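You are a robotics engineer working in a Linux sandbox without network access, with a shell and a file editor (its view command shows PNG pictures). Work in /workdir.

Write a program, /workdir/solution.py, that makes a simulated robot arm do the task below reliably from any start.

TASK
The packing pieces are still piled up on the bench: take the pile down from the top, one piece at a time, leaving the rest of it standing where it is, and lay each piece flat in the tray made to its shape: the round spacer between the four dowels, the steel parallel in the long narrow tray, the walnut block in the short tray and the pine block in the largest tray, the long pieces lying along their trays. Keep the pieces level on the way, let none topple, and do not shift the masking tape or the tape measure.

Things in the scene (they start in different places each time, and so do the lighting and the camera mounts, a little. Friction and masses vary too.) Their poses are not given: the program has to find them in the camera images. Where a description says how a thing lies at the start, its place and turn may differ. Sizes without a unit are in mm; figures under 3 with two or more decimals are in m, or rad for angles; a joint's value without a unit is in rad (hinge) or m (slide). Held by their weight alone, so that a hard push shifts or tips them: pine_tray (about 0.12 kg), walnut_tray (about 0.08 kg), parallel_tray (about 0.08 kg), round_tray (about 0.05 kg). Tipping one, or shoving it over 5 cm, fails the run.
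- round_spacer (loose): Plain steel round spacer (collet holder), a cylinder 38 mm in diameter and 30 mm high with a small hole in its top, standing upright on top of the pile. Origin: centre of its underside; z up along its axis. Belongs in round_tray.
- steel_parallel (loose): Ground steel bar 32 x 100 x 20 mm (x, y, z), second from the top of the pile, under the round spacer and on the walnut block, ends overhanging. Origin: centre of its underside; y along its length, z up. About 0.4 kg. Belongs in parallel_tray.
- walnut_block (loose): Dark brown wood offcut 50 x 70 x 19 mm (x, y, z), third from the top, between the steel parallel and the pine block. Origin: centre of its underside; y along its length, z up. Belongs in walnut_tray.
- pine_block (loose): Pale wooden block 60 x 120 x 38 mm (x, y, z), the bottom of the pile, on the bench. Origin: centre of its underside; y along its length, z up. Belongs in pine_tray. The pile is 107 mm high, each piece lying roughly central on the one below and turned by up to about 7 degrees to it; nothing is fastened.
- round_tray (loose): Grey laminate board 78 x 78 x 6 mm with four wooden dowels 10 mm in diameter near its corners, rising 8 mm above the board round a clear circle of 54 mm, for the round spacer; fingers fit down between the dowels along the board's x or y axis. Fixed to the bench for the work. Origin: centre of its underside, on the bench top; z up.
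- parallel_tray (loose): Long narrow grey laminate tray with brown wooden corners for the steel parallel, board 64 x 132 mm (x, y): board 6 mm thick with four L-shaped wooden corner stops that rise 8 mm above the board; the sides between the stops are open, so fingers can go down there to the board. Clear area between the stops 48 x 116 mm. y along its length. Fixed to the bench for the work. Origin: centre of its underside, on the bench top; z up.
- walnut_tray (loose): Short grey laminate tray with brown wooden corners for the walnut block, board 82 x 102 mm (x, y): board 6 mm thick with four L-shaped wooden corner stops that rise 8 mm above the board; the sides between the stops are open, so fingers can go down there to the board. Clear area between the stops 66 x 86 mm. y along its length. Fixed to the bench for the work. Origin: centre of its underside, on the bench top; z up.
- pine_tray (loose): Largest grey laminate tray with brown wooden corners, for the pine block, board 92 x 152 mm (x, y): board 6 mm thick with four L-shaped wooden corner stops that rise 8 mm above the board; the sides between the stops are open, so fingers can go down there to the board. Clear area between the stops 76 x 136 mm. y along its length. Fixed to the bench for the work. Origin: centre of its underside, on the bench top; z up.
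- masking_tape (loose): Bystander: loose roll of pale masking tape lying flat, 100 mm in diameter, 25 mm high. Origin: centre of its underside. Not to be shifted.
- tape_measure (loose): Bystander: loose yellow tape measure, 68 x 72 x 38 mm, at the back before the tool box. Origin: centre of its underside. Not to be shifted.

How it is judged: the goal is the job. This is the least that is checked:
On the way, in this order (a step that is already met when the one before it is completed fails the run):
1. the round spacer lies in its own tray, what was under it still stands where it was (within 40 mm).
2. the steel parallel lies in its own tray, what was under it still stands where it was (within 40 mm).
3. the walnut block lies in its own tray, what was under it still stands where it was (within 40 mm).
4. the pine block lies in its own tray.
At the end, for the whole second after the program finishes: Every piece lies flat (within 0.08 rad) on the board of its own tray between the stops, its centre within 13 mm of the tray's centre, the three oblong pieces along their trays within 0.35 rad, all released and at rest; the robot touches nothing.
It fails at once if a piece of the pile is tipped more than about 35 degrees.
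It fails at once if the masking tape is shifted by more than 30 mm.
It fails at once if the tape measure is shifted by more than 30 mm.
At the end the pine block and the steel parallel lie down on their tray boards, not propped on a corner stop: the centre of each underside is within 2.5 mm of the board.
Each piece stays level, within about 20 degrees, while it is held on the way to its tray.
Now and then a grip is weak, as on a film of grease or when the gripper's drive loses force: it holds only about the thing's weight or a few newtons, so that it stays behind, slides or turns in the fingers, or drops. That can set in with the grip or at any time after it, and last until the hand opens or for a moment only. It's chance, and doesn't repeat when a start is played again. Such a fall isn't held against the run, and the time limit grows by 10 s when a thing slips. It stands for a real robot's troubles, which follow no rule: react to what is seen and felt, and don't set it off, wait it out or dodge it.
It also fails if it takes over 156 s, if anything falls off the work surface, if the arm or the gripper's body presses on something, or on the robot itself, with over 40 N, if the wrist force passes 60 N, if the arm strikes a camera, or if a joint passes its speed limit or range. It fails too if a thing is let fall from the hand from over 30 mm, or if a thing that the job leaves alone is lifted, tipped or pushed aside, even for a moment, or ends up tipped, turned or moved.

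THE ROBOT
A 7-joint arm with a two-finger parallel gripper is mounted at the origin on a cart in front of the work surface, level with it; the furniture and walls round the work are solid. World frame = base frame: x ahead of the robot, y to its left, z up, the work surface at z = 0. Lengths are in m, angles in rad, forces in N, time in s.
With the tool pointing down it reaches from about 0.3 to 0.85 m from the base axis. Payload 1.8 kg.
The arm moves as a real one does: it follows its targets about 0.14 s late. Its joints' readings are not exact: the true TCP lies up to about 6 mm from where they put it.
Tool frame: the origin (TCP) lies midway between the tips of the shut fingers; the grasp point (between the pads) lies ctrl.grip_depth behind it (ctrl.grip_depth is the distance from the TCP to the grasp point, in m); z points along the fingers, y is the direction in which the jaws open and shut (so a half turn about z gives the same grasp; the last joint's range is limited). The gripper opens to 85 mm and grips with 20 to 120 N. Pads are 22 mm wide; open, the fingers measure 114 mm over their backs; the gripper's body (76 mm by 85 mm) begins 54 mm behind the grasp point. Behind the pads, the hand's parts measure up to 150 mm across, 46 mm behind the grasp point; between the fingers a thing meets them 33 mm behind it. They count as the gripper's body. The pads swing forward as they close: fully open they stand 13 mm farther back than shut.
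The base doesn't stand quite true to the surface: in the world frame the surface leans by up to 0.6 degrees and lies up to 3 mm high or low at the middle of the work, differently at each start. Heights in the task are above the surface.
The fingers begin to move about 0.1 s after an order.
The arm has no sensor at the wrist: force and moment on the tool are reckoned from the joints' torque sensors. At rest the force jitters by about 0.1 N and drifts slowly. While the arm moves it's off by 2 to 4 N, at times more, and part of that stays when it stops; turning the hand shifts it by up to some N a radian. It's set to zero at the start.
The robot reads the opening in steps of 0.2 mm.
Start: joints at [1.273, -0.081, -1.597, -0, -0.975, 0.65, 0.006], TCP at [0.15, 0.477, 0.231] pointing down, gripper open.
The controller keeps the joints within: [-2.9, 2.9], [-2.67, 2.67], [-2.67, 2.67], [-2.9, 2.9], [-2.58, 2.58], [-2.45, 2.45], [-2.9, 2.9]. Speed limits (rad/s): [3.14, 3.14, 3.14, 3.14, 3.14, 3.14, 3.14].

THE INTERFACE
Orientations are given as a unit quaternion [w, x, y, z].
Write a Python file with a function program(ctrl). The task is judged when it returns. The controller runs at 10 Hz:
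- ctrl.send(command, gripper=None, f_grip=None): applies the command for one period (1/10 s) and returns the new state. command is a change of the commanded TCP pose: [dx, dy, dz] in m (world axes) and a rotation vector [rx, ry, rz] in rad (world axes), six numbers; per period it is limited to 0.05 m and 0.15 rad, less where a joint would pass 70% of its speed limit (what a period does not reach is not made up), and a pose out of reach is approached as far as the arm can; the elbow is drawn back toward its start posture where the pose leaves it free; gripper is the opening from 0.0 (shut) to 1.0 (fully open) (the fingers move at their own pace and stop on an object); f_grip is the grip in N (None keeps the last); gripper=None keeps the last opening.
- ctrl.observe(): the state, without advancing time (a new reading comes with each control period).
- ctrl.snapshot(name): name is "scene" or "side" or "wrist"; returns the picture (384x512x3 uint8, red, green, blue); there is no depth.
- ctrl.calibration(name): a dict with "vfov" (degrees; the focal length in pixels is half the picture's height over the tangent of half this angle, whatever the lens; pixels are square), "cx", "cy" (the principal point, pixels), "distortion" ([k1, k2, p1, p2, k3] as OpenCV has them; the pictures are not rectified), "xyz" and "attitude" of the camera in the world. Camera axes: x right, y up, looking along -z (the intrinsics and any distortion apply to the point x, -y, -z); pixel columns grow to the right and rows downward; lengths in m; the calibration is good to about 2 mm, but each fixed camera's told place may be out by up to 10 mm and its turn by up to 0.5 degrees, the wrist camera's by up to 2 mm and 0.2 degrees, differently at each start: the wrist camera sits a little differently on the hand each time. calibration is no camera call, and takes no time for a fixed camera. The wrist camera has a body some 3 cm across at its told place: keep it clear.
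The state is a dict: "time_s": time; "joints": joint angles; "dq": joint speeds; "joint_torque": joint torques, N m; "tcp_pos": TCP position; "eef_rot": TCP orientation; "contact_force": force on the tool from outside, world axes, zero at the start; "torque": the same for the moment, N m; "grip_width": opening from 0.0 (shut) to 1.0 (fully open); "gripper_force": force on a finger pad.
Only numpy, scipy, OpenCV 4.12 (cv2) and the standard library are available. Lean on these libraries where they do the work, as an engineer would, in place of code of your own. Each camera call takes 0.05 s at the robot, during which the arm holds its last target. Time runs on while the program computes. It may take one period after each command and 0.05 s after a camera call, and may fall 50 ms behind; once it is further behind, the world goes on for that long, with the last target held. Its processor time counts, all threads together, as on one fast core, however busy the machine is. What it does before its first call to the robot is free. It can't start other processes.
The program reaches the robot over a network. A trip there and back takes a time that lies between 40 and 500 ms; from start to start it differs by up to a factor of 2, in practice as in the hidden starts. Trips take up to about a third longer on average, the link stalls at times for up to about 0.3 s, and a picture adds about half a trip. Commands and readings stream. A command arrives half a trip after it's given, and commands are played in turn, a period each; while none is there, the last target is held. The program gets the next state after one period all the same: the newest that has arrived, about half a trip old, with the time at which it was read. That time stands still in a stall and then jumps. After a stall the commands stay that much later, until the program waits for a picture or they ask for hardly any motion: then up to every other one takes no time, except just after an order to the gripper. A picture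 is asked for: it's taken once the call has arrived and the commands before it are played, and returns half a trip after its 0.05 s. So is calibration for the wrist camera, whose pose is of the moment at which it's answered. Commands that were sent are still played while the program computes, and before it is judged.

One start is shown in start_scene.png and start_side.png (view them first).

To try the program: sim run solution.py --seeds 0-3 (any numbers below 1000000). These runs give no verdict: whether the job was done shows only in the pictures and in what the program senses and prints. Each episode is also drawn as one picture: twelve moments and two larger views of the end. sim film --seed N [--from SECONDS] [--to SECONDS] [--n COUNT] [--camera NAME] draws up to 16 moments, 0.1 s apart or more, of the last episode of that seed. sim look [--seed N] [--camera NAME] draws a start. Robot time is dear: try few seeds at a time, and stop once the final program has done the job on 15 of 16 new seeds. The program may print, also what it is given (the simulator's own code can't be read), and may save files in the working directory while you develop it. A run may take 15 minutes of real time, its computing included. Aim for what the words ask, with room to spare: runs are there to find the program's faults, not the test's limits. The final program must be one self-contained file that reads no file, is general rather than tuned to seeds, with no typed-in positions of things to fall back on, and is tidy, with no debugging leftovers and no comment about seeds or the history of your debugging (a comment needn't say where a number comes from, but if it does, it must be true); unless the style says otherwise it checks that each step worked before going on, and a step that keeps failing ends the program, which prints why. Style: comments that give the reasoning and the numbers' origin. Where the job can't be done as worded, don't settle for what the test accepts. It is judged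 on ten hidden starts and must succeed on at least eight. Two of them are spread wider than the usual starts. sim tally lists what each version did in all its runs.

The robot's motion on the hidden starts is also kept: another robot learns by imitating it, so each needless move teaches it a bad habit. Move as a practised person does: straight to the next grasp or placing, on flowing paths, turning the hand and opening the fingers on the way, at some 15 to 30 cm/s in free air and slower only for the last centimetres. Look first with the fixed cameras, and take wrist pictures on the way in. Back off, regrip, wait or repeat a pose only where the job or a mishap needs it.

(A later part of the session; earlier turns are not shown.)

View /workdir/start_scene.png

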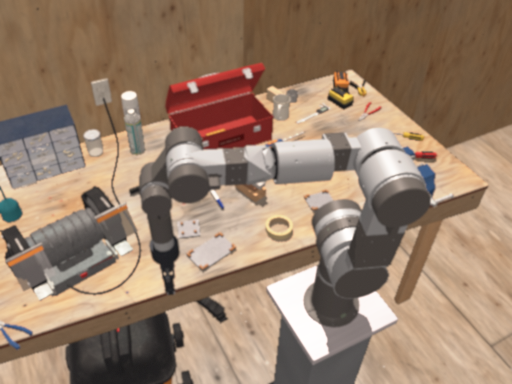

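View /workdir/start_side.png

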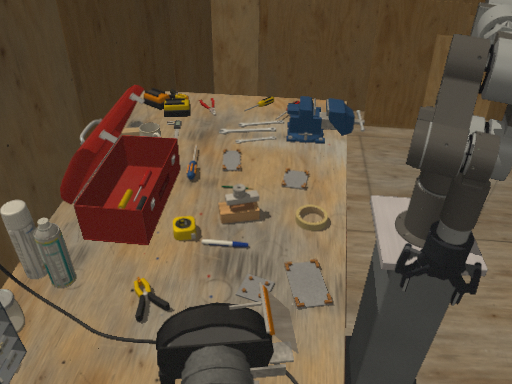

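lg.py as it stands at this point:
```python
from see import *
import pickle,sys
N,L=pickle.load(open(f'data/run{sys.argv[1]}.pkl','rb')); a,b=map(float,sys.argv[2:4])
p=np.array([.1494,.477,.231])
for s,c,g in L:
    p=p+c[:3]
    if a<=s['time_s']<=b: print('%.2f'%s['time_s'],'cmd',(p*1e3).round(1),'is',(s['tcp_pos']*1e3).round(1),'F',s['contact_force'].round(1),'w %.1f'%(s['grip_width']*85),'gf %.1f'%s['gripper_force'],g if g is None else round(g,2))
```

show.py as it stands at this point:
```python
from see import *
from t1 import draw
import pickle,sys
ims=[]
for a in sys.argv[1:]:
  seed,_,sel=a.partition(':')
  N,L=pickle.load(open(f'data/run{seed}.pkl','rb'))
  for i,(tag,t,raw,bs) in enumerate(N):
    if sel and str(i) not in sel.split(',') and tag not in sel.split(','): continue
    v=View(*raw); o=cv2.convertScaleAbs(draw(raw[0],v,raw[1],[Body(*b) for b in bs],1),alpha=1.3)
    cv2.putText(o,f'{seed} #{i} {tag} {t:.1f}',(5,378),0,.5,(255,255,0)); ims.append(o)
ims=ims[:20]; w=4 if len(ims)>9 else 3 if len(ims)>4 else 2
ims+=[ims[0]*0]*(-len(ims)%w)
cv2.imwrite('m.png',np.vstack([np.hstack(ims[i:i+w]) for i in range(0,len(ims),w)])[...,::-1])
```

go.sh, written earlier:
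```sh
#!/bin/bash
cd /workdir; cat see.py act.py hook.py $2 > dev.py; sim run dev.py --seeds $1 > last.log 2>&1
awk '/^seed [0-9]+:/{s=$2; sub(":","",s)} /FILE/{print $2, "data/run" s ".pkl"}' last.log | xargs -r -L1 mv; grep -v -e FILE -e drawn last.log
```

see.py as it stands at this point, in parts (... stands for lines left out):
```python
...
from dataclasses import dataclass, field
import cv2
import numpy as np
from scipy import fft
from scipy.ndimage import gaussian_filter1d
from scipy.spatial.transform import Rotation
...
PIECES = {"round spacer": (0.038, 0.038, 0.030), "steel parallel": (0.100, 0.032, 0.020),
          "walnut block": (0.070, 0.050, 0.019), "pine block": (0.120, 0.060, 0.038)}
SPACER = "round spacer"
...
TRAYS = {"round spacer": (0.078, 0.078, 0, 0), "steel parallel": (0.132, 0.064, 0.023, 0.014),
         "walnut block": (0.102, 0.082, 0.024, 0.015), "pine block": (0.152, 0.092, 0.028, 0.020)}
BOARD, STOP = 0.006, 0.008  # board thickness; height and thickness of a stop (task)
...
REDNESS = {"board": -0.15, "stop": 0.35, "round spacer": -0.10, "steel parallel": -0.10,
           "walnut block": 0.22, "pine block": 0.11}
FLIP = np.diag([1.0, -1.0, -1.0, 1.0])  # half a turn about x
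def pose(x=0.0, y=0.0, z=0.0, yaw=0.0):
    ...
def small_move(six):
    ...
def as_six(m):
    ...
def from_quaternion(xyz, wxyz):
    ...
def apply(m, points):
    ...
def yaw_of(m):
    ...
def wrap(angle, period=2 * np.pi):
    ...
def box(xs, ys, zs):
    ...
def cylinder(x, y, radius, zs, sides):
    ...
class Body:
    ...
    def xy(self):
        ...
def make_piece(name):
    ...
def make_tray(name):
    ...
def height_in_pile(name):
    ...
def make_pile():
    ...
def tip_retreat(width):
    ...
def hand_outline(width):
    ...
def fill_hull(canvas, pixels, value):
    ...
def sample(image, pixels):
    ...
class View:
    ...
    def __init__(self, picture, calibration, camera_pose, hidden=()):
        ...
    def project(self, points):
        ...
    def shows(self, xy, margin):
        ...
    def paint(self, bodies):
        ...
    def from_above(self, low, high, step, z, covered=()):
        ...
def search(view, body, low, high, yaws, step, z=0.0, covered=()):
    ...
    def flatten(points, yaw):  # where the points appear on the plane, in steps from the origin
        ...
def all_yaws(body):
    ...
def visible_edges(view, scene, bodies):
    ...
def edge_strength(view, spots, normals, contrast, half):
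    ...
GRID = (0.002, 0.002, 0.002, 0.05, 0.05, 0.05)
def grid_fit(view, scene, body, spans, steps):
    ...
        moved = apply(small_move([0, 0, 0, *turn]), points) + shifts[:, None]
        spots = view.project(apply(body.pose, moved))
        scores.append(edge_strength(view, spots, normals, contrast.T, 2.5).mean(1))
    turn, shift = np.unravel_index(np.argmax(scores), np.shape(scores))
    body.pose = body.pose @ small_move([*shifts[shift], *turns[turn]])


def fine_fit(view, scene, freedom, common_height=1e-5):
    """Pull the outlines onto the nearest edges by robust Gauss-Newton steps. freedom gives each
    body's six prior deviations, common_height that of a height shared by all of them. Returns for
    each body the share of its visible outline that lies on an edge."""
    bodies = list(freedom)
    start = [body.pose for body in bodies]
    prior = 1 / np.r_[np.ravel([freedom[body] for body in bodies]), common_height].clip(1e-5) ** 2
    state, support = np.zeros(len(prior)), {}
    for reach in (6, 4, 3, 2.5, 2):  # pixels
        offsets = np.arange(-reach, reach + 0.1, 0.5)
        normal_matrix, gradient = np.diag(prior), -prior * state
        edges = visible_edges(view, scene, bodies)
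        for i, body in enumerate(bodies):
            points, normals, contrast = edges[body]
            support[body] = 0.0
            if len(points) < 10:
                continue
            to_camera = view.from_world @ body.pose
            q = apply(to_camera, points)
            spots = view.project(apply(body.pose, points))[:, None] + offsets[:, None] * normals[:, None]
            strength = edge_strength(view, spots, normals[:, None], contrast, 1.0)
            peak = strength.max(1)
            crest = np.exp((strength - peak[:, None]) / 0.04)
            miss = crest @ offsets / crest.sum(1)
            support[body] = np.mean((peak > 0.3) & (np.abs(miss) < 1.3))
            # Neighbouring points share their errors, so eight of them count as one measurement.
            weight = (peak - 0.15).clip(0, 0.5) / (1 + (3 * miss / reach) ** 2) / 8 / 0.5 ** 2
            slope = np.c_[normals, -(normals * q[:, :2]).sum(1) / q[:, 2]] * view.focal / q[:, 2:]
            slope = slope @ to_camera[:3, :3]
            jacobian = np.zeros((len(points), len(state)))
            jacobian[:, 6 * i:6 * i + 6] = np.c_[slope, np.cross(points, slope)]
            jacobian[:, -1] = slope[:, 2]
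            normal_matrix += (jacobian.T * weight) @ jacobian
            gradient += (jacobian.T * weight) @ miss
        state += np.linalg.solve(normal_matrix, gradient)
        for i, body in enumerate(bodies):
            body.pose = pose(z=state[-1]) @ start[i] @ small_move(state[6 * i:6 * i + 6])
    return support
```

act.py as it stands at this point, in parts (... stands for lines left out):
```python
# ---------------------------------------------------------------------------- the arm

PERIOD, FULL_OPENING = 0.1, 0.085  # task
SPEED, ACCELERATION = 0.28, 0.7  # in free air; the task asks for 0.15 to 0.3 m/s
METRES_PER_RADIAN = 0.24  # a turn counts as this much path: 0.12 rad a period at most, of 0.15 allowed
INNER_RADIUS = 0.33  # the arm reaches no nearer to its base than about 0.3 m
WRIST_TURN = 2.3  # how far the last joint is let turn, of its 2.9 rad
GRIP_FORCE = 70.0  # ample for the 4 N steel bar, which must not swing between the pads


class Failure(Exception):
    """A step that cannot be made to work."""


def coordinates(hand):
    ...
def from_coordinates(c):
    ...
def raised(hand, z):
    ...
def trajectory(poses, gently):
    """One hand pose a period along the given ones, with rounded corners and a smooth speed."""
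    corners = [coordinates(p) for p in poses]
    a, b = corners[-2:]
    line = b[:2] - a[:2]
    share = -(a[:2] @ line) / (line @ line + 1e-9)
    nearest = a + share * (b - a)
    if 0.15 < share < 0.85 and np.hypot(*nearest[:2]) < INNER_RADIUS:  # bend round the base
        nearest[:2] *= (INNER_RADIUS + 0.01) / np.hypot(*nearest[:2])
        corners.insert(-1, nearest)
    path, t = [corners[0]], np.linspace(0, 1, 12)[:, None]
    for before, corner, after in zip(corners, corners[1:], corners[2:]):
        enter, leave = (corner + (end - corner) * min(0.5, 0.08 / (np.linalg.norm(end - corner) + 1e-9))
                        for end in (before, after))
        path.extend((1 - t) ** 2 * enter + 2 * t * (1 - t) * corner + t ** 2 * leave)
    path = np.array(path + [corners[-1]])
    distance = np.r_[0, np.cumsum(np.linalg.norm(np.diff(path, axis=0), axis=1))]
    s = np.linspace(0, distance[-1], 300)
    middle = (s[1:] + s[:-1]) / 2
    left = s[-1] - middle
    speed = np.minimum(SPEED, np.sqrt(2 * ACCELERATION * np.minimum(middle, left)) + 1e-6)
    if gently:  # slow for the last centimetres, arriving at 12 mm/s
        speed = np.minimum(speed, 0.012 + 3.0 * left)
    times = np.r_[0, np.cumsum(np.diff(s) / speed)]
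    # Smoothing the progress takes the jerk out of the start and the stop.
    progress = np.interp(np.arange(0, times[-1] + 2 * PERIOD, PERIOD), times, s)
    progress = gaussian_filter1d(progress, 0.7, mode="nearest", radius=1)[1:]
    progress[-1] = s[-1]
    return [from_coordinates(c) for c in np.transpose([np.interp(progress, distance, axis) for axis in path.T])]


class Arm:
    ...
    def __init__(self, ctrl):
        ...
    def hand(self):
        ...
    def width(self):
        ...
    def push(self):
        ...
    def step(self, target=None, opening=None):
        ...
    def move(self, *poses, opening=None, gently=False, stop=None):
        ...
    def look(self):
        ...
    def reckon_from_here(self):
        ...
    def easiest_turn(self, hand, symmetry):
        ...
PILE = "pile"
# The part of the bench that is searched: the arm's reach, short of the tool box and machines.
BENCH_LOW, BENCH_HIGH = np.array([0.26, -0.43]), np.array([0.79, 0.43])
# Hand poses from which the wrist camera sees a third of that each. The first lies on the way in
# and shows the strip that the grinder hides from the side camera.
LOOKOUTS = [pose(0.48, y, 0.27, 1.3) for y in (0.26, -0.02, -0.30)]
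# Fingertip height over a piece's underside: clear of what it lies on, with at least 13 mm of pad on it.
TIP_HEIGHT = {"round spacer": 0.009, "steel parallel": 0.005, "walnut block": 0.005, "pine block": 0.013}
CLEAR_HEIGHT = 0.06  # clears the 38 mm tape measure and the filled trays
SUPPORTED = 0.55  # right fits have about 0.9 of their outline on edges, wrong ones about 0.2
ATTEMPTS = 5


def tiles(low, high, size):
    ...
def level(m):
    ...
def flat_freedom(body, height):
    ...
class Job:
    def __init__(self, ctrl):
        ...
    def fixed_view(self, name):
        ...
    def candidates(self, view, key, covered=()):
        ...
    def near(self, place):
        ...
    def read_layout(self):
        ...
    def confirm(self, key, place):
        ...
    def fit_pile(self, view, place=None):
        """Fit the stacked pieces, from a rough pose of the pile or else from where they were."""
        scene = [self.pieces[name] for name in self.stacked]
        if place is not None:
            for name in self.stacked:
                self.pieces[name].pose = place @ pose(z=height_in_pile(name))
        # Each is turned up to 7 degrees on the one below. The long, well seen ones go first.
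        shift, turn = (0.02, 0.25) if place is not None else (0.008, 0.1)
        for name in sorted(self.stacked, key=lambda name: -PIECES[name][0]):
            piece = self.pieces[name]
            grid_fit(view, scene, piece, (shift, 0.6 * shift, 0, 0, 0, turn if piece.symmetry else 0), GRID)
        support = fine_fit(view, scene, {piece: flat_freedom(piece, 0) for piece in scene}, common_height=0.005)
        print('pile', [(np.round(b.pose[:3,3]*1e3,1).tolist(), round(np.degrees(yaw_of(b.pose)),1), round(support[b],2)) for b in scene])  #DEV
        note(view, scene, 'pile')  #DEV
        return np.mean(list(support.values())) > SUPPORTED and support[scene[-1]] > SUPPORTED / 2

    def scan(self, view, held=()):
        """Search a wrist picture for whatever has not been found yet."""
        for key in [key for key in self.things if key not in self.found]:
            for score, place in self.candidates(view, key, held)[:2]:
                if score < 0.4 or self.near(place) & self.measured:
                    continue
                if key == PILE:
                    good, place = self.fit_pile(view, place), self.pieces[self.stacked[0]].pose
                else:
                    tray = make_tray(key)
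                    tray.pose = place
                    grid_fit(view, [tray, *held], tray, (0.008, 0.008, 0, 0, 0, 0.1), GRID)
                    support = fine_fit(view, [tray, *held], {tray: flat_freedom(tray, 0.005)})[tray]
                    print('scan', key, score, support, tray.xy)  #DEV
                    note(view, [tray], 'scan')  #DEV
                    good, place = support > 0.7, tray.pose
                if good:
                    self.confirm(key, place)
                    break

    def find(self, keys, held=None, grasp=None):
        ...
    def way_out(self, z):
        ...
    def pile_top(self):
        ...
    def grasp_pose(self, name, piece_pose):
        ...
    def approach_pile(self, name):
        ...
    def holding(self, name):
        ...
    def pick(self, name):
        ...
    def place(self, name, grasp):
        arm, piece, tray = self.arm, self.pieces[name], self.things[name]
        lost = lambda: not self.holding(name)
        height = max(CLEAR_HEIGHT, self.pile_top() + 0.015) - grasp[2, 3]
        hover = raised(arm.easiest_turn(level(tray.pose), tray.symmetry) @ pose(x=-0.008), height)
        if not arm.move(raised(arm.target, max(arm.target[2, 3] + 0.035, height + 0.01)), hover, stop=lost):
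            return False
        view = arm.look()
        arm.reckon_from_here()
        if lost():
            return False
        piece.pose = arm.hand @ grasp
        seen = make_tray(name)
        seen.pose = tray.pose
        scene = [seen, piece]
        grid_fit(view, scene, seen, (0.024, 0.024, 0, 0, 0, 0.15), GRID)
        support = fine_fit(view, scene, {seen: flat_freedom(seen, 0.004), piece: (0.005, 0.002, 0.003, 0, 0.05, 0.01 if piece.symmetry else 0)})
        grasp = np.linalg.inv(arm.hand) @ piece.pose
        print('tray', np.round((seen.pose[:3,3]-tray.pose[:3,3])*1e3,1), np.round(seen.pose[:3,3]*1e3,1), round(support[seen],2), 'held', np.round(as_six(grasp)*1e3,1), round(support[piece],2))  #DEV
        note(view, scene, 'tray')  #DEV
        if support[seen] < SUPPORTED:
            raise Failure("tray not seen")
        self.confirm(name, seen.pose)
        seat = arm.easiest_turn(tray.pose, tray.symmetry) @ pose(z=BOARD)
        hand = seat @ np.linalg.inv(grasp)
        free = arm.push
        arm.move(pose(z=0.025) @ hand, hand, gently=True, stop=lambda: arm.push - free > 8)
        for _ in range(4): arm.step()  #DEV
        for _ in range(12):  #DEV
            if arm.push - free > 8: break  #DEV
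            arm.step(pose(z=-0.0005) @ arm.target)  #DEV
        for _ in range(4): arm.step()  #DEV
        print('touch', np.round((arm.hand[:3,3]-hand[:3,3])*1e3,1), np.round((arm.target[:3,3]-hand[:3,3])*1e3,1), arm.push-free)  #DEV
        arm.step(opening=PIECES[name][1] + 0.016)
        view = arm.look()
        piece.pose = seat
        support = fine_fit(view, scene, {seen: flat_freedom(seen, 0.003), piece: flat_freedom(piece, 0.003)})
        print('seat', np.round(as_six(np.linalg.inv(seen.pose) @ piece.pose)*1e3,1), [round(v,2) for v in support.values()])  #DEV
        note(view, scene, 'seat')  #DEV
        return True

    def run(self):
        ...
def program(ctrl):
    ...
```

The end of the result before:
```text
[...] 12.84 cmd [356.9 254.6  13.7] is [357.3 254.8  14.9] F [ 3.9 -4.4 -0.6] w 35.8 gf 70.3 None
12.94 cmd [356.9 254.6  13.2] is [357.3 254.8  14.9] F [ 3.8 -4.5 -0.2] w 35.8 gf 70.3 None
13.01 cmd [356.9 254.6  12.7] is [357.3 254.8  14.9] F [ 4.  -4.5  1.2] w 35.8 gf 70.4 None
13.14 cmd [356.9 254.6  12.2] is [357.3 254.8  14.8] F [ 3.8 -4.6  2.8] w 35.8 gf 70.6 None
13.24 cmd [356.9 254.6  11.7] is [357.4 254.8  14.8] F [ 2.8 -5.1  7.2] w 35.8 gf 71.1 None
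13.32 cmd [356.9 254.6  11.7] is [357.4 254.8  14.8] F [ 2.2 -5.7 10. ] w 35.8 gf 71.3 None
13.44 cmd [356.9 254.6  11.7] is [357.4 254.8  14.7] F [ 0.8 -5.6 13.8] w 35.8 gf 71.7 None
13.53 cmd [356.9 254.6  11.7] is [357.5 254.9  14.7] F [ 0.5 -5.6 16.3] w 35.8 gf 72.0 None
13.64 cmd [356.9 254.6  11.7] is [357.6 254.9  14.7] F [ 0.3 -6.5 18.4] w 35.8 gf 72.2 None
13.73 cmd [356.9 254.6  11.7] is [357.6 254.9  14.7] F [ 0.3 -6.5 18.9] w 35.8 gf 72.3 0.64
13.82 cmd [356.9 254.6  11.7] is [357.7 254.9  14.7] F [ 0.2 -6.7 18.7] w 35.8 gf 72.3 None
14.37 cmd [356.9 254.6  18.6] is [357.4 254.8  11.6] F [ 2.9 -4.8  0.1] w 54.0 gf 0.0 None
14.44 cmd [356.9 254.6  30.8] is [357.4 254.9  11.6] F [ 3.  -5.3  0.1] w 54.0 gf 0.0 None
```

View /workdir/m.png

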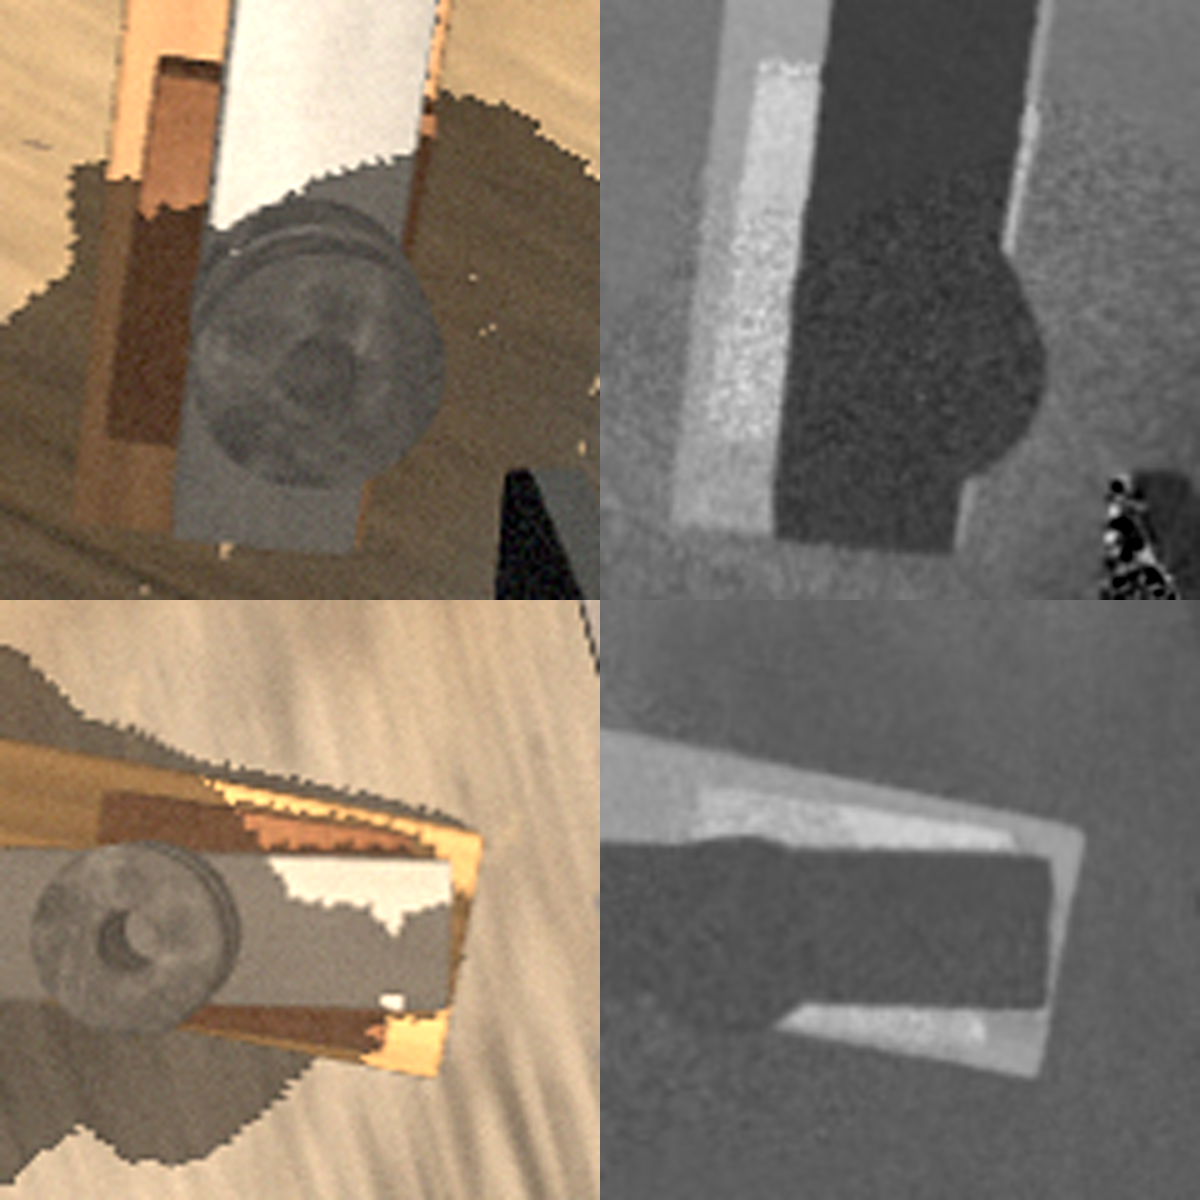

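```bash
cd /workdir; python3 lg.py 0 19.3 20.8; echo; python3 lg.py 0 24 27.2; echo;  python3 lg.py 0 46 48
```

```text
19.38 cmd [ 520.7 -333.3   57. ] is [ 520.9 -333.3   57.5] F [ 2.3 -1.8 -1.2] w 58.0 gf 0.0 None
19.50 cmd [ 520.7 -333.3   57. ] is [ 521.  -333.4   57.5] F [ 2.7 -1.6 -0.9] w 43.6 gf 0.0 None
19.59 cmd [ 520.7 -333.3   57. ] is [ 520.6 -333.    57.8] F [0.5 1.4 9.1] w 30.5 gf 57.7 None
19.69 cmd [ 520.7 -333.3   57. ] is [ 522.1 -334.1   57.9] F [ 3.4 -2.3 -0.2] w 30.0 gf 74.9 None
19.78 cmd [ 520.7 -333.3   63.8] is [ 521.7 -333.8   57.8] F [ 2.7 -1.7  4.3] w 30.0 gf 75.6 None
19.90 cmd [ 520.7 -333.    76. ] is [ 521.7 -333.8   57.8] F [ 2.4 -1.8  4.1] w 30.0 gf 75.6 None
19.97 cmd [ 520.8 -318.5   86. ] is [ 521.7 -333.9   57.8] F [ 2.3 -1.7  5.5] w 30.0 gf 75.7 None
20.09 cmd [ 521.1 -295.    89.5] is [ 521.7 -333.9   57.8] F [ 2.2 -1.5  6.2] w 30.0 gf 75.8 None
20.19 cmd [ 521.4 -268.7   90.2] is [ 521.3 -333.5   57.9] F [ 5.6 -3.5 -0.9] w 30.0 gf 75.0 None
20.28 cmd [ 521.7 -242.    89.6] is [ 513.2 -328.2   61. ] F [ 0.7 -2.5 -7.3] w 30.0 gf 74.7 None
20.35 cmd [ 522.  -215.3   88.9] is [ 513.7 -326.5   70.7] F [-0.6 -5.1 -7. ] w 30.0 gf 74.7 None
20.50 cmd [ 522.2 -188.7   88.2] is [ 525.7 -303.5   93.4] F [ 3.6 -3.4 -2.5] w 30.0 gf 74.8 None
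20.58 cmd [ 522.5 -162.    87.5] is [ 523.6 -281.1   93.6] F [ 2.8 -1.2 -4. ] w 30.0 gf 74.8 None
20.67 cmd [ 522.8 -135.3   86.8] is [ 523.1 -258.4   93. ] F [ 1.9 -1.4 -5.5] w 30.0 gf 74.8 None
20.78 cmd [ 523.1 -108.6   86.1] is [ 524.2 -227.5   92.9] F [ 1.1 -1.8 -4.9] w 30.0 gf 74.8 None

24.03 cmd [541.2 292.2  15.5] is [537.5 288.4  42.1] F [ 1.3  0.5 -4.5] w 30.0 gf 74.8 None
24.06 cmd [541.2 292.2  12.8] is [537.8 288.9  39.4] F [-0.2 -0.3 -6.2] w 30.0 gf 74.8 None
24.06 cmd [541.2 292.2  10.9] is [537.8 288.9  39.4] F [-0.2 -0.3 -6.2] w 30.0 gf 74.8 None
24.37 cmd [541.2 292.2   9.6] is [541.6 292.4  20.9] F [ 0.6 -1.2 -3.3] w 30.0 gf 74.8 None
24.46 cmd [541.2 292.2   9.3] is [542.  292.6  20.5] F [-1.1 -1.3 -3.4] w 30.0 gf 74.8 None
24.57 cmd [541.2 292.2   9.3] is [543.4 293.4  20.2] F [-0.7  1.3 -2.5] w 30.0 gf 74.7 None
24.66 cmd [541.2 292.2   9.3] is [543.6 293.4  17.7] F [-1.5  1.1 -2.8] w 30.0 gf 74.7 None
24.77 cmd [541.2 292.2   9.3] is [543.8 293.5  14.9] F [-1.9  1.7 -3.4] w 30.0 gf 74.7 None
24.85 cmd [541.2 292.2   9.3] is [543.3 293.3  13. ] F [-1.2  0.4 -3.8] w 30.0 gf 74.7 None
24.98 cmd [541.2 292.2   9.3] is [541.8 292.5  10.3] F [-1.6 -0.3  7.1] w 30.0 gf 76.5 None
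25.07 cmd [541.2 292.2   9.3] is [542.3 292.7  10.4] F [-0.3  0.2 -3.8] w 30.0 gf 74.8 None
25.12 cmd [541.2 292.2   9.3] is [542.2 292.7  10.4] F [-0.5  0.  -4. ] w 30.0 gf 74.8 None
25.24 cmd [541.2 292.2   9.3] is [542.2 292.6  10.4] F [-0.6  0.1 -2.4] w 30.0 gf 75.0 None
25.37 cmd [541.2 292.2   9.3] is [542.2 292.6  10.3] F [-0.7  0.2 -1.8] w 30.0 gf 75.0 None
25.45 cmd [541.2 292.2   9.3] is [542.2 292.6  10.3] F [-0.8  0.  -0.7] w 30.0 gf 75.1 0.56
25.56 cmd [541.2 292.2   9.3] is [542.2 292.6  10.3] F [-1.4 -0.2  1.3] w 30.0 gf 75.5 None
26.07 cmd [541.2 292.2  16.2] is [542.  292.6   9.2] F [-0.4  0.6  0.3] w 48.0 gf 0.0 None
26.19 cmd [541.2 292.2  28.5] is [542.1 292.6   9.2] F [-0.5  0.3  0.2] w 48.0 gf 0.0 None
26.27 cmd [541.2 292.1  47.7] is [541.6 292.3   9.1] F [-0.8  0.2 -0.7] w 48.0 gf 0.0 None
26.38 cmd [540.7 282.3  69.7] is [540.4 291.7   9.1] F [-0.3 -0.1 -0.7] w 48.0 gf 0.0 0.89
26.49 cmd [539.6 259.1  81.9] is [536.4 289.5  13.8] F [-1.3 -0.3 -1.8] w 48.0 gf 0.0 None
26.59 cmd [538.4 233.   87.1] is [536.8 289.8  28.7] F [-2.  -1.  -2.5] w 48.0 gf 0.0 None
26.64 cmd [537.1 206.4  89. ] is [538.6 290.7  39.7] F [-0.2  0.8 -2.1] w 48.0 gf 0.0 None
26.78 cmd [535.9 179.9  90.4] is [541.4 282.1  72.3] F [-1.4  1.  -1. ] w 67.0 gf 0.0 None
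26.89 cmd [534.6 153.3  91.7] is [544.6 259.6  89.2] F [ 0.1  2.9 -0.2] w 76.0 gf 0.0 None
26.92 cmd [533.4 126.7  93.1] is [543.7 253.1  90.9] F [ 0.1  1.1 -0.8] w 76.0 gf 0.0 None
26.92 cmd [532.1 100.2  94.5] is [543.7 253.1  90.9] F [ 0.1  1.1 -0.8] w 76.0 gf 0.0 None
27.18 cmd [530.8  73.6  95.8] is [538.7 183.5  96.6] F [-0.   1.8 -0.6] w 76.0 gf 0.0 None

46.02 cmd [712.7  -9.2   8.6] is [714.4  -9.2  17.9] F [-1.   1.4 -2.8] w 58.7 gf 77.0 None
46.12 cmd [712.7  -9.2   8.5] is [714.9  -9.2  15.3] F [-1.1  0.1 -1.7] w 58.7 gf 77.0 None
46.23 cmd [712.7  -9.2   8.5] is [715.4  -9.2  13.6] F [-1.2 -0.3 -1.7] w 58.7 gf 77.0 None
46.29 cmd [712.7  -9.2   8.5] is [715.6  -9.2  12.6] F [-0.6  0.1 -2.2] w 58.7 gf 77.0 None
46.39 cmd [712.7  -9.2   8.5] is [714.4  -9.2  10.7] F [-1.6 -0.5 -2.1] w 58.7 gf 77.0 None
46.52 cmd [712.7  -9.2   8.5] is [713.5  -9.2   9.4] F [-1.4 -0.2 -3.4] w 58.7 gf 77.0 None
46.62 cmd [712.7  -9.2   8. ] is [713.5  -9.2   9.4] F [-1.2 -0.4 -2.9] w 58.7 gf 77.0 None
46.72 cmd [712.7  -9.2   7.5] is [713.4  -9.2   9.2] F [-1.2 -0.5 -3.1] w 58.7 gf 77.0 None
46.78 cmd [712.7  -9.2   7. ] is [713.3  -9.2   9.1] F [-1.  -0.4 -3.1] w 58.7 gf 77.0 None
46.89 cmd [712.7  -9.2   6.5] is [713.3  -9.2   9.1] F [-0.9 -0.5 -2.8] w 58.7 gf 77.0 None
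47.02 cmd [712.7  -9.2   6. ] is [713.4  -9.2   8.8] F [-1.   0.1 -1.1] w 58.7 gf 77.2 None
47.12 cmd [712.7  -9.2   5.5] is [713.5  -9.2   8.7] F [-1.2  0.   0.7] w 58.7 gf 77.4 None
47.21 cmd [712.7  -9.2   5. ] is [713.5  -9.2   8.6] F [-2.1  0.1  2.9] w 58.7 gf 77.7 None
47.33 cmd [712.7  -9.2   4.5] is [713.7  -9.2   8.4] F [-2.6  0.1  6.4] w 58.7 gf 78.1 None
47.42 cmd [712.7  -9.2   4.5] is [713.8  -9.2   8.3] F [-2.8 -0.2  8.6] w 58.7 gf 78.4 None
47.52 cmd [712.7  -9.2   4.5] is [713.9  -9.2   8.3] F [-2.8 -0.4  9.7] w 58.7 gf 78.6 None
47.62 cmd [712.7  -9.2   4.5] is [714.   -9.2   8.3] F [-3.1 -0.5 11.4] w 58.7 gf 78.8 None
47.72 cmd [712.7  -9.2   4.5] is [714.   -9.2   8.2] F [-3.4 -0.6 12.9] w 58.7 gf 78.9 None
47.83 cmd [712.7  -9.2   4.5] is [714.   -9.2   8.2] F [-3.5 -0.6 13.1] w 58.7 gf 78.9 0.89
47.92 cmd [712.7  -9.2   4.5] is [714.1  -9.2   8.2] F [-3.5 -0.7 13.2] w 58.7 gf 78.9 None
```

```bash
cd /workdir; python3 - <<'E'
s=open('see.py').read()
a=s.index("GRID = "); b=s.index("def fine_fit")
s=s[:a]+'''def steps(span, step):
    return np.arange(-round(span / step), round(span / step) + 1) * step


def outline_scores(view, scene, body, shifts, turns, half):
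    """How well the body's outline lies on edges after each turn (rows) and shift (columns) in its
    own frame. The turns must be small, as the visible outline is worked out only once."""
    points, normals, contrast = visible_edges(view, scene, [body])[body]
    if len(points) < 10:
        return np.zeros((len(turns), len(shifts)))
    thin = slice(None, None, len(points) // 60 + 1)
    points, normals, contrast = points[thin], normals[thin], contrast[thin]
    scores = []
    for turn in turns:
        spots = view.project(apply(body.pose, apply(small_move([0, 0, 0, *turn]), points) + shifts[:, None]))
        scores.append(edge_strength(view, spots, normals, contrast.T, half).mean(1))
    return np.array(scores)


def grid_fit(view, scene, body, x=0.0, y=0.0, z=0.0, pitch=0.0, yaw=0.0):
    """Move the body to the best pose within these spans, in steps that fine_fit can bridge."""
    shifts = box(steps(x, 0.002), steps(y, 0.002), steps(z, 0.003))
    turns = box([0], steps(pitch, 0.08), steps(yaw if body.symmetry else 0, 0.05))
    scores = outline_scores(view, scene, body, shifts, turns, 2.5)
    if scores.any():
        turn, shift = np.unravel_index(np.argmax(scores), scores.shape)
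        body.pose = body.pose @ small_move([*shifts[shift], *turns[turn]])


def rim_scores(view, spacer, shifts):
    """How well the circles on the spacer's top lie on edges after each shift. On the steel bar
    its outline hardly shows in redness, so even faint steps in brightness count here."""
    diameter, _, height = PIECES[SPACER]
    ring, centres = cylinder(0, 0, 1, (0,), 36), shifts[:, None] + (0, 0, height)
    scores = 0
    for radius, weight in ((diameter / 2, 1.0), (0.0055, 0.4)):  # the hole is 11 mm in the pictures
        inner, outer = (view.project(apply(spacer.pose, centres + ring * (radius + d))) for d in (-0.0008, 0.0008))
        step = (np.abs(sample(view.brightness, inner) - sample(view.brightness, outer))
                + np.abs(sample(view.redness, inner) - sample(view.redness, outer)))
        scores = scores + weight * np.mean(step / (step + 0.1), axis=1)
    return scores


'''+s[b:]
open('see.py','w').write(s)
s=open('act.py').read()
s=s.replace("""    if gently:  # slow""","""    # The joints break loose one after another, so a sudden start would jerk the hand sideways.
    speed = np.minimum(speed, 0.015 + 5.0 * middle)
    if gently:  # slow""")
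s=s.replace("GRIP_FORCE = 70.0  # ample for the 4 N steel bar, which must not swing between the pads","GRIP_FORCE = 40.0  # ten times the weight of the steel bar, the heaviest piece")
s=s.replace('"round spacer": 0.009,','"round spacer": 0.011,')
a=s.index("        # Each is turned up"); b=s.index("        print('pile'")
s=s[:a]+'''        # Each is turned up to 7 degrees on the one below. The long, well seen ones go first.
        shift, turn = (0.02, 0.25) if place is not None else (0.01, 0.1)
        blocks = [self.pieces[name] for name in sorted(self.stacked, key=lambda name: -PIECES[name][0]) if name != SPACER]
        for block in blocks:
            grid_fit(view, scene, block, x=shift, y=0.6 * shift, yaw=turn)
        freedom = {block: flat_freedom(block, 0) for block in blocks}
        if SPACER in self.stacked:
            spacer = scene[-1]
            spacer.pose = scene[-2].pose @ pose(z=PIECES[self.stacked[-2]][2])
            shifts = box(steps(0.03, 0.001), steps(0.012, 0.001), [0])
            spacer.pose = spacer.pose @ pose(*shifts[np.argmax(rim_scores(view, spacer, shifts))])
            freedom[spacer] = (0.0005, 0.0005, 0, 0, 0, 0)
        support = fine_fit(view, scene, freedom, common_height=0.005)
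'''+s[b:]
s=s.replace("return np.mean(list(support.values())) > SUPPORTED and support[scene[-1]] > SUPPORTED / 2","return np.mean([support[block] for block in blocks]) > SUPPORTED and support[scene[:3][-1]] > SUPPORTED")
s=s.replace("tray, (0.008, 0.008, 0, 0, 0, 0.1), GRID)","tray, x=0.008, y=0.008, yaw=0.1)").replace("seen, (0.024, 0.024, 0, 0, 0, 0.15), GRID)","seen, x=0.024, y=0.024, yaw=0.15)")
a=s.index("        for _ in range(4): arm.step()  #DEV"); b=s.index("        arm.step(opening=PIECES[name][1] + 0.016)")
s=s[:a]+s[b:]
s=s.replace("        hand = seat @ np","        hand = pose(z=-0.0005) @ seat @ np")
open('act.py','w').write(s)
E
./go.sh 1-5; python3 show.py 1:pile 2:0,1 3:0,1 4:0,1,2 5:0,1,2,3
```

View /workdir/m.png

```text
seed 1: ran (48.4 s, 0.89 s of it while the program computed)
  peaks (forces smoothed over 0.04 s; joint_speed as a share of its limit): {'wrist_N': 14.5, 'joint_speed': 0.32}
  printed:
    2.8 scan steel parallel 0.46735728 0.9327731092436975 [0.57629063 0.36112854]
    2.8 pile [([439.2, 322.4, -4.0], (153.5), (1.0)), ([448.1, 318.6, 34.0], (155.9), (0.9)), ([445.3, 320.1, 53.0], (162.8), (1.0)), ([433.8, 324.7, 73.0], (162.9), (0.42))]
    5.6 pile [([440.2, 320.4, -4.4], (153.4), (0.98)), ([449.1, 316.2, 33.6], (157.2), (0.96)), ([446.3, 317.7, 52.6], (162.9), (0.97)), ([432.7, 322.8, 72.6], (161.3), (0.7))]
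    8.3 grasp offset [ 0.5  0.5 -9.9] 0.03648430913348946
    11.8 tray [-0.5  6.7 -5.3] [ 587.5 -315.3   -5.3] 1.0 held [ -0.9   1.3 -14.1  -0.   34.   -0. ] 0.91
    14.0 seat [ 1.500e+00 -2.400e+00  6.400e+00 -0.000e+00 -0.000e+00  1.564e+03] [(0.96), (0.48)]
    18.0 pile [([440.8, 321.5, -4.9], (153.4), (0.99)), ([450.2, 317.4, 33.1], (155.8), (0.87)), ([447.0, 318.7, 52.1], (162.8), (1.0))]
    20.5 grasp offset [ 0.3  1.1 -4.5] 0.030942388758782205
    22.6 tray [ 1.6 -0.9 -3.3] [577.9 360.2  -5.4] 0.84 held [  0.1   1.2  -3.6  -0.  -10.3   1.4] 0.41
    24.8 seat [-1.7 -2.2  6.   0.  -0.  -4.7] [(0.69), (0.31)]
    27.2 pile [([438.9, 320.6, -7.3], (153.4), (1.0)), ([448.4, 316.3, 30.7], (157.0), (0.95))]
    29.9 grasp offset [ 0.   0.8 -1.3] 0.0489536299765808
    32.9 tray [-1.4  7.6 -3.6] [ 406.6 -182.4   -3.6] 0.9 held [-1.2  0.9 -1.7 -0.  -8.6  1. ] 0.09
    35.0 seat [-4.   0.8  5.   0.  -0.  -4.9] [(0.7), (0.96)]
    38.5 pile [([442.6, 324.0, -5.6], (154.0), (1.0))]
    41.1 grasp offset [ 0.2  1.8 -8.1] 0.059113817330210774
    43.5 tray [-5.1  2.3 -3.9] [562.9  16.3  -3.9] 0.9 held [ -0.2   1.4  -7.8  -0.  -22.5  -0.2] 0.99
    45.5 seat [-1.1 -0.4  5.2  0.  -0.  -2.3] [(0.8), (0.93)]
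seed 2: ran (51.75 s, 0.5 s of it while the program computed)
  peaks (forces smoothed over 0.04 s; joint_speed as a share of its limit): {'wrist_N': 19.34, 'joint_speed': 0.37}
  printed:
    5.1 pile [([570.6, -348.4, -7.5], (133.5), (0.42)), ([580.5, -347.5, 30.5], (138.4), (0.96)), ([583.1, -349.3, 49.5], (133.4), (1.0)), ([596.9, -359.3, 69.5], (132.1), (0.26))]
    7.8 grasp offset [ -1.8  -0.1 -10.1] 0.03648430913348946
    10.3 tray [ 8.7  6.4 -2. ] [606.3  38.   -9.4] 1.0 held [ -6.   -0.3 -12.5  -0.   14.6   0. ] 0.98
    12.4 seat [-1.5000e+00  2.0000e-01  5.6000e+00  0.0000e+00  0.0000e+00 -1.5675e+03] [(0.94), (0.9)]
    15.2 pile [([574.9, -343.2, -10.1], (127.2), (0.32)), ([580.5, -345.8, 27.9], (138.7), (0.97)), ([583.1, -347.6, 46.9], (133.4), (1.0))]
    17.7 grasp offset [-1.5 -0.1 -4. ] 0.030942388758782205
    20.9 tray [11.6  9.1  1. ] [369.3 212.7  -6.5] 0.94 held [-1.1 -0.4 -3.8 -0.  -0.7 -0.5] 0.94
    25.6 seat [ 2.2 -0.2  5.8 -0.  -0.  -1.2] [(0.77), (0.97)]
    29.7 pile [([578.4, -340.6, -10.2], (132.8), (0.97)), ([580.4, -346.3, 27.8], (138.5), (1.0))]
    32.2 grasp offset [-1.8  0.9 -2. ] 0.0489536299765808
    35.8 tray [9.1 8.5 2.4] [598.7 248.1  -5. ] 0.84 held [-2.3 -0.4 -1.3 -0.   8.8 -4.6] 0.99
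    37.9 seat [ 2.2  0.   5.2  0.  -0.  -9.9] [(0.62), (0.96)]
    42.0 pile [([578.2, -341.0, -9.7], (132.9), (0.98))]
    44.6 grasp offset [-1.5  0.9 -7.7] 0.059113817330210774
    47.0 tray [ 8.3  4.6 -0.4] [ 421.9 -111.8   -7.9] 0.96 held [-1.9 -0.3 -8.3  0.  -5.  -2.6] 0.98
    49.0 seat [7.0000e-01 2.2000e+00 5.3000e+00 0.0000e+00 0.0000e+00 3.1392e+03] [(0.82), (0.96)]
seed 3: ran (42.39 s, 0.72 s of it while the program computed)
  peaks (forces smoothed over 0.04 s; joint_speed as a share of its limit): {'wrist_N': 17.09, 'joint_speed': 0.4}
  printed:
    3.7 pile [([534.7, 23.2, -5.4], (11.8), (0.99)), ([519.5, 20.0, 32.6], (15.8), (0.62)), ([535.0, 24.9, 51.6], (15.4), (1.0)), ([523.5, 22.4, 71.6], (15.0), (0.46))]
    6.4 grasp offset [-1.4  0.2 -9.9] 0.03648430913348946
    8.4 tray [-13.2  -4.9  -0.3] [611.5 299.6  -5.7] 1.0 held [ -3.5  -0.1 -10.8   0.    4.5  -0. ] 0.72
    10.7 seat [1.5 0.3 6.5 0.  0.  0.6] [(0.96), (0.81)]
    13.1 pile [([534.4, 23.0, -6.9], (11.6), (0.97)), ([530.0, 23.6, 31.1], (12.5), (0.99)), ([534.4, 24.6, 50.1], (15.6), (1.0))]
    15.7 grasp offset [-0.3  0.4 -4.3] 0.030942388758782205
    18.2 tray [-8.   5.8 -2.1] [ 552.7 -273.7   -7.4] 0.93 held [  1.4  -0.   -3.6  -0.  -10.5  -0.2] 0.99
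    20.2 seat [-1.5 -0.5  6.2 -0.  -0.   4. ] [(0.76), (0.94)]
    23.2 pile [([532.8, 24.3, -8.8], (11.3), (1.0)), ([528.6, 24.8, 29.2], (12.4), (1.0))]
    25.7 grasp offset [-1.5 -0.6 -0.6] 0.0489536299765808
    27.8 tray [-13.2  -0.5  -3.3] [ 395.5 -120.    -8.7] 0.85 held [ 2.1 -0.1  1.   0.  -3.2  1.5] 1.0
    29.8 seat [-4.1  2.8  5.2  0.  -0.   7.3] [(0.67), (0.88)]
    32.4 pile [([535.3, 29.3, -7.5], (11.9), (0.99))]
    35.0 grasp offset [-2.  -1.1 -7.7] 0.059113817330210774
    37.6 tray [ -9.8 -10.3  -1.9] [346.9 238.2  -7.3] 0.92 held [ -1.6  -0.1  -7.7   0.  -10.5   2.7] 0.96
    39.6 seat [-0.1  0.7  5.9 -0.  -0.  -0.3] [(0.82), (0.94)]
seed 4: ran (23.48 s, 0.38 s of it while the program computed)
  peaks (forces smoothed over 0.04 s; joint_speed as a share of its limit): {'wrist_N': 7.78, 'joint_speed': 0.3}
  printed:
    3.0 scan steel parallel 0.7947397 0.9659863945578231 [0.53217915 0.32530525]
    6.3 pile [([370.0, -233.5, -1.6], (33.3), (0.99)), ([369.2, -231.4, 36.4], (33.2), (0.98)), ([369.4, -235.1, 55.4], (33.7), (1.0)), ([384.2, -226.6, 75.4], (35.0), (0.7))]
    9.3 grasp offset [  0.2   2.2 -10.1] 0.03648430913348946
    11.7 tray [-3.6 -3.4 -5.6] [660.4  18.6  -5.6] 0.99 held [ -0.3  -0.  -11.3   0.    6.3  -0. ] 0.82
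    13.9 seat [ 1.8  0.1  5.9 -0.  -0.  -0.7] [(0.91), (0.94)]
    16.9 pile [([368.2, -231.7, -3.7], (33.6), (1.0)), ([367.3, -229.7, 34.3], (33.4), (0.99)), ([367.4, -233.4, 53.3], (33.8), (1.0))]
    21.6 Stopped: lost
seed 5: ran (50.04 s, 0.63 s of it while the program computed)
  peaks (forces smoothed over 0.04 s; joint_speed as a share of its limit): {'wrist_N': 9.17, 'joint_speed': 0.24}
  printed:
    3.1 scan pine block 0.70852405 0.9719101123595506 [0.41046876 0.35703076]
    3.1 pile [([261.1, 326.1, 0.6], (79.1), (0.09)), ([276.5, 298.7, 38.6], (82.2), (0.3)), ([277.8, 299.7, 57.6], (86.0), (0.5)), ([289.2, 324.0, 77.6], (87.1), (0.15))]
    3.1 pile [([556.3, 376.9, -2.9], (101.5), (0.89)), ([560.7, 368.0, 35.1], (107.2), (0.98)), ([558.0, 374.2, 54.1], (98.6), (0.85)), ([560.5, 356.6, 74.1], (98.5), (0.6))]
    5.5 pile [([555.3, 376.0, -2.6], (101.7), (0.96)), ([559.6, 367.5, 35.4], (106.3), (0.94)), ([556.0, 373.6, 54.4], (99.9), (0.97)), ([560.5, 358.0, 74.4], (98.6), (0.7))]
    8.3 grasp offset [-0.3  0.7 -9.6] 0.03648430913348946
    12.0 tray [-2.6 -6.6 -8.7] [ 465.4 -312.6   -8.7] 0.99 held [ -2.3  -0.4 -12.3   0.   17.9  -0. ] 0.91
    14.2 seat [ 0.1 -2.1  5.2 -0.   0.  -7.7] [(0.95), (0.76)]
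    18.4 pile [([555.9, 377.2, -5.0], (101.6), (0.97)), ([560.1, 369.0, 33.0], (106.6), (0.97)), ([556.8, 374.5, 52.0], (100.1), (0.99))]
    21.1 grasp offset [-1.   1.2 -4.3] 0.030942388758782205
    23.5 tray [-4.5  0.9 -6.5] [623.5  22.9  -6.5] 0.92 held [-1.4 -0.3 -4.9 -0.   7.6 -0.4] 0.72
    25.6 seat [-0.5 -1.1  5.6  0.  -0.  -5.3] [(0.71), (0.9)]
    28.5 pile [([555.3, 376.7, -6.5], (101.5), (0.86)), ([559.7, 367.9, 31.5], (106.6), (0.99))]
    31.2 grasp offset [-1.1  2.3 -3. ] 0.0489536299765808
    34.5 tray [-3.8 -3.8 -8.4] [ 636.2 -277.8   -8.4] 0.89 held [-0.4 -0.5 -1.4  0.  -5.7  1.5] 1.0
    36.6 seat [-0.5 -1.2  4.5  0.  -0.  -0.4] [(0.63), (0.97)]
    40.4 pile [([553.9, 375.9, -5.2], (101.6), (0.94))]
    43.3 grasp offset [-1.6  0.7 -7.8] 0.059113817330210774
    44.9 tray [-0.7 -0.9 -2.4] [409.8 356.1  -4.7] 0.94 held [ -1.5  -0.5  -7.8   0.  -15.3   0.7] 1.0
    47.0 seat [-0.6  0.4  5.2 -0.  -0.  -3.2] [(0.79), (0.94)]
5 run
```

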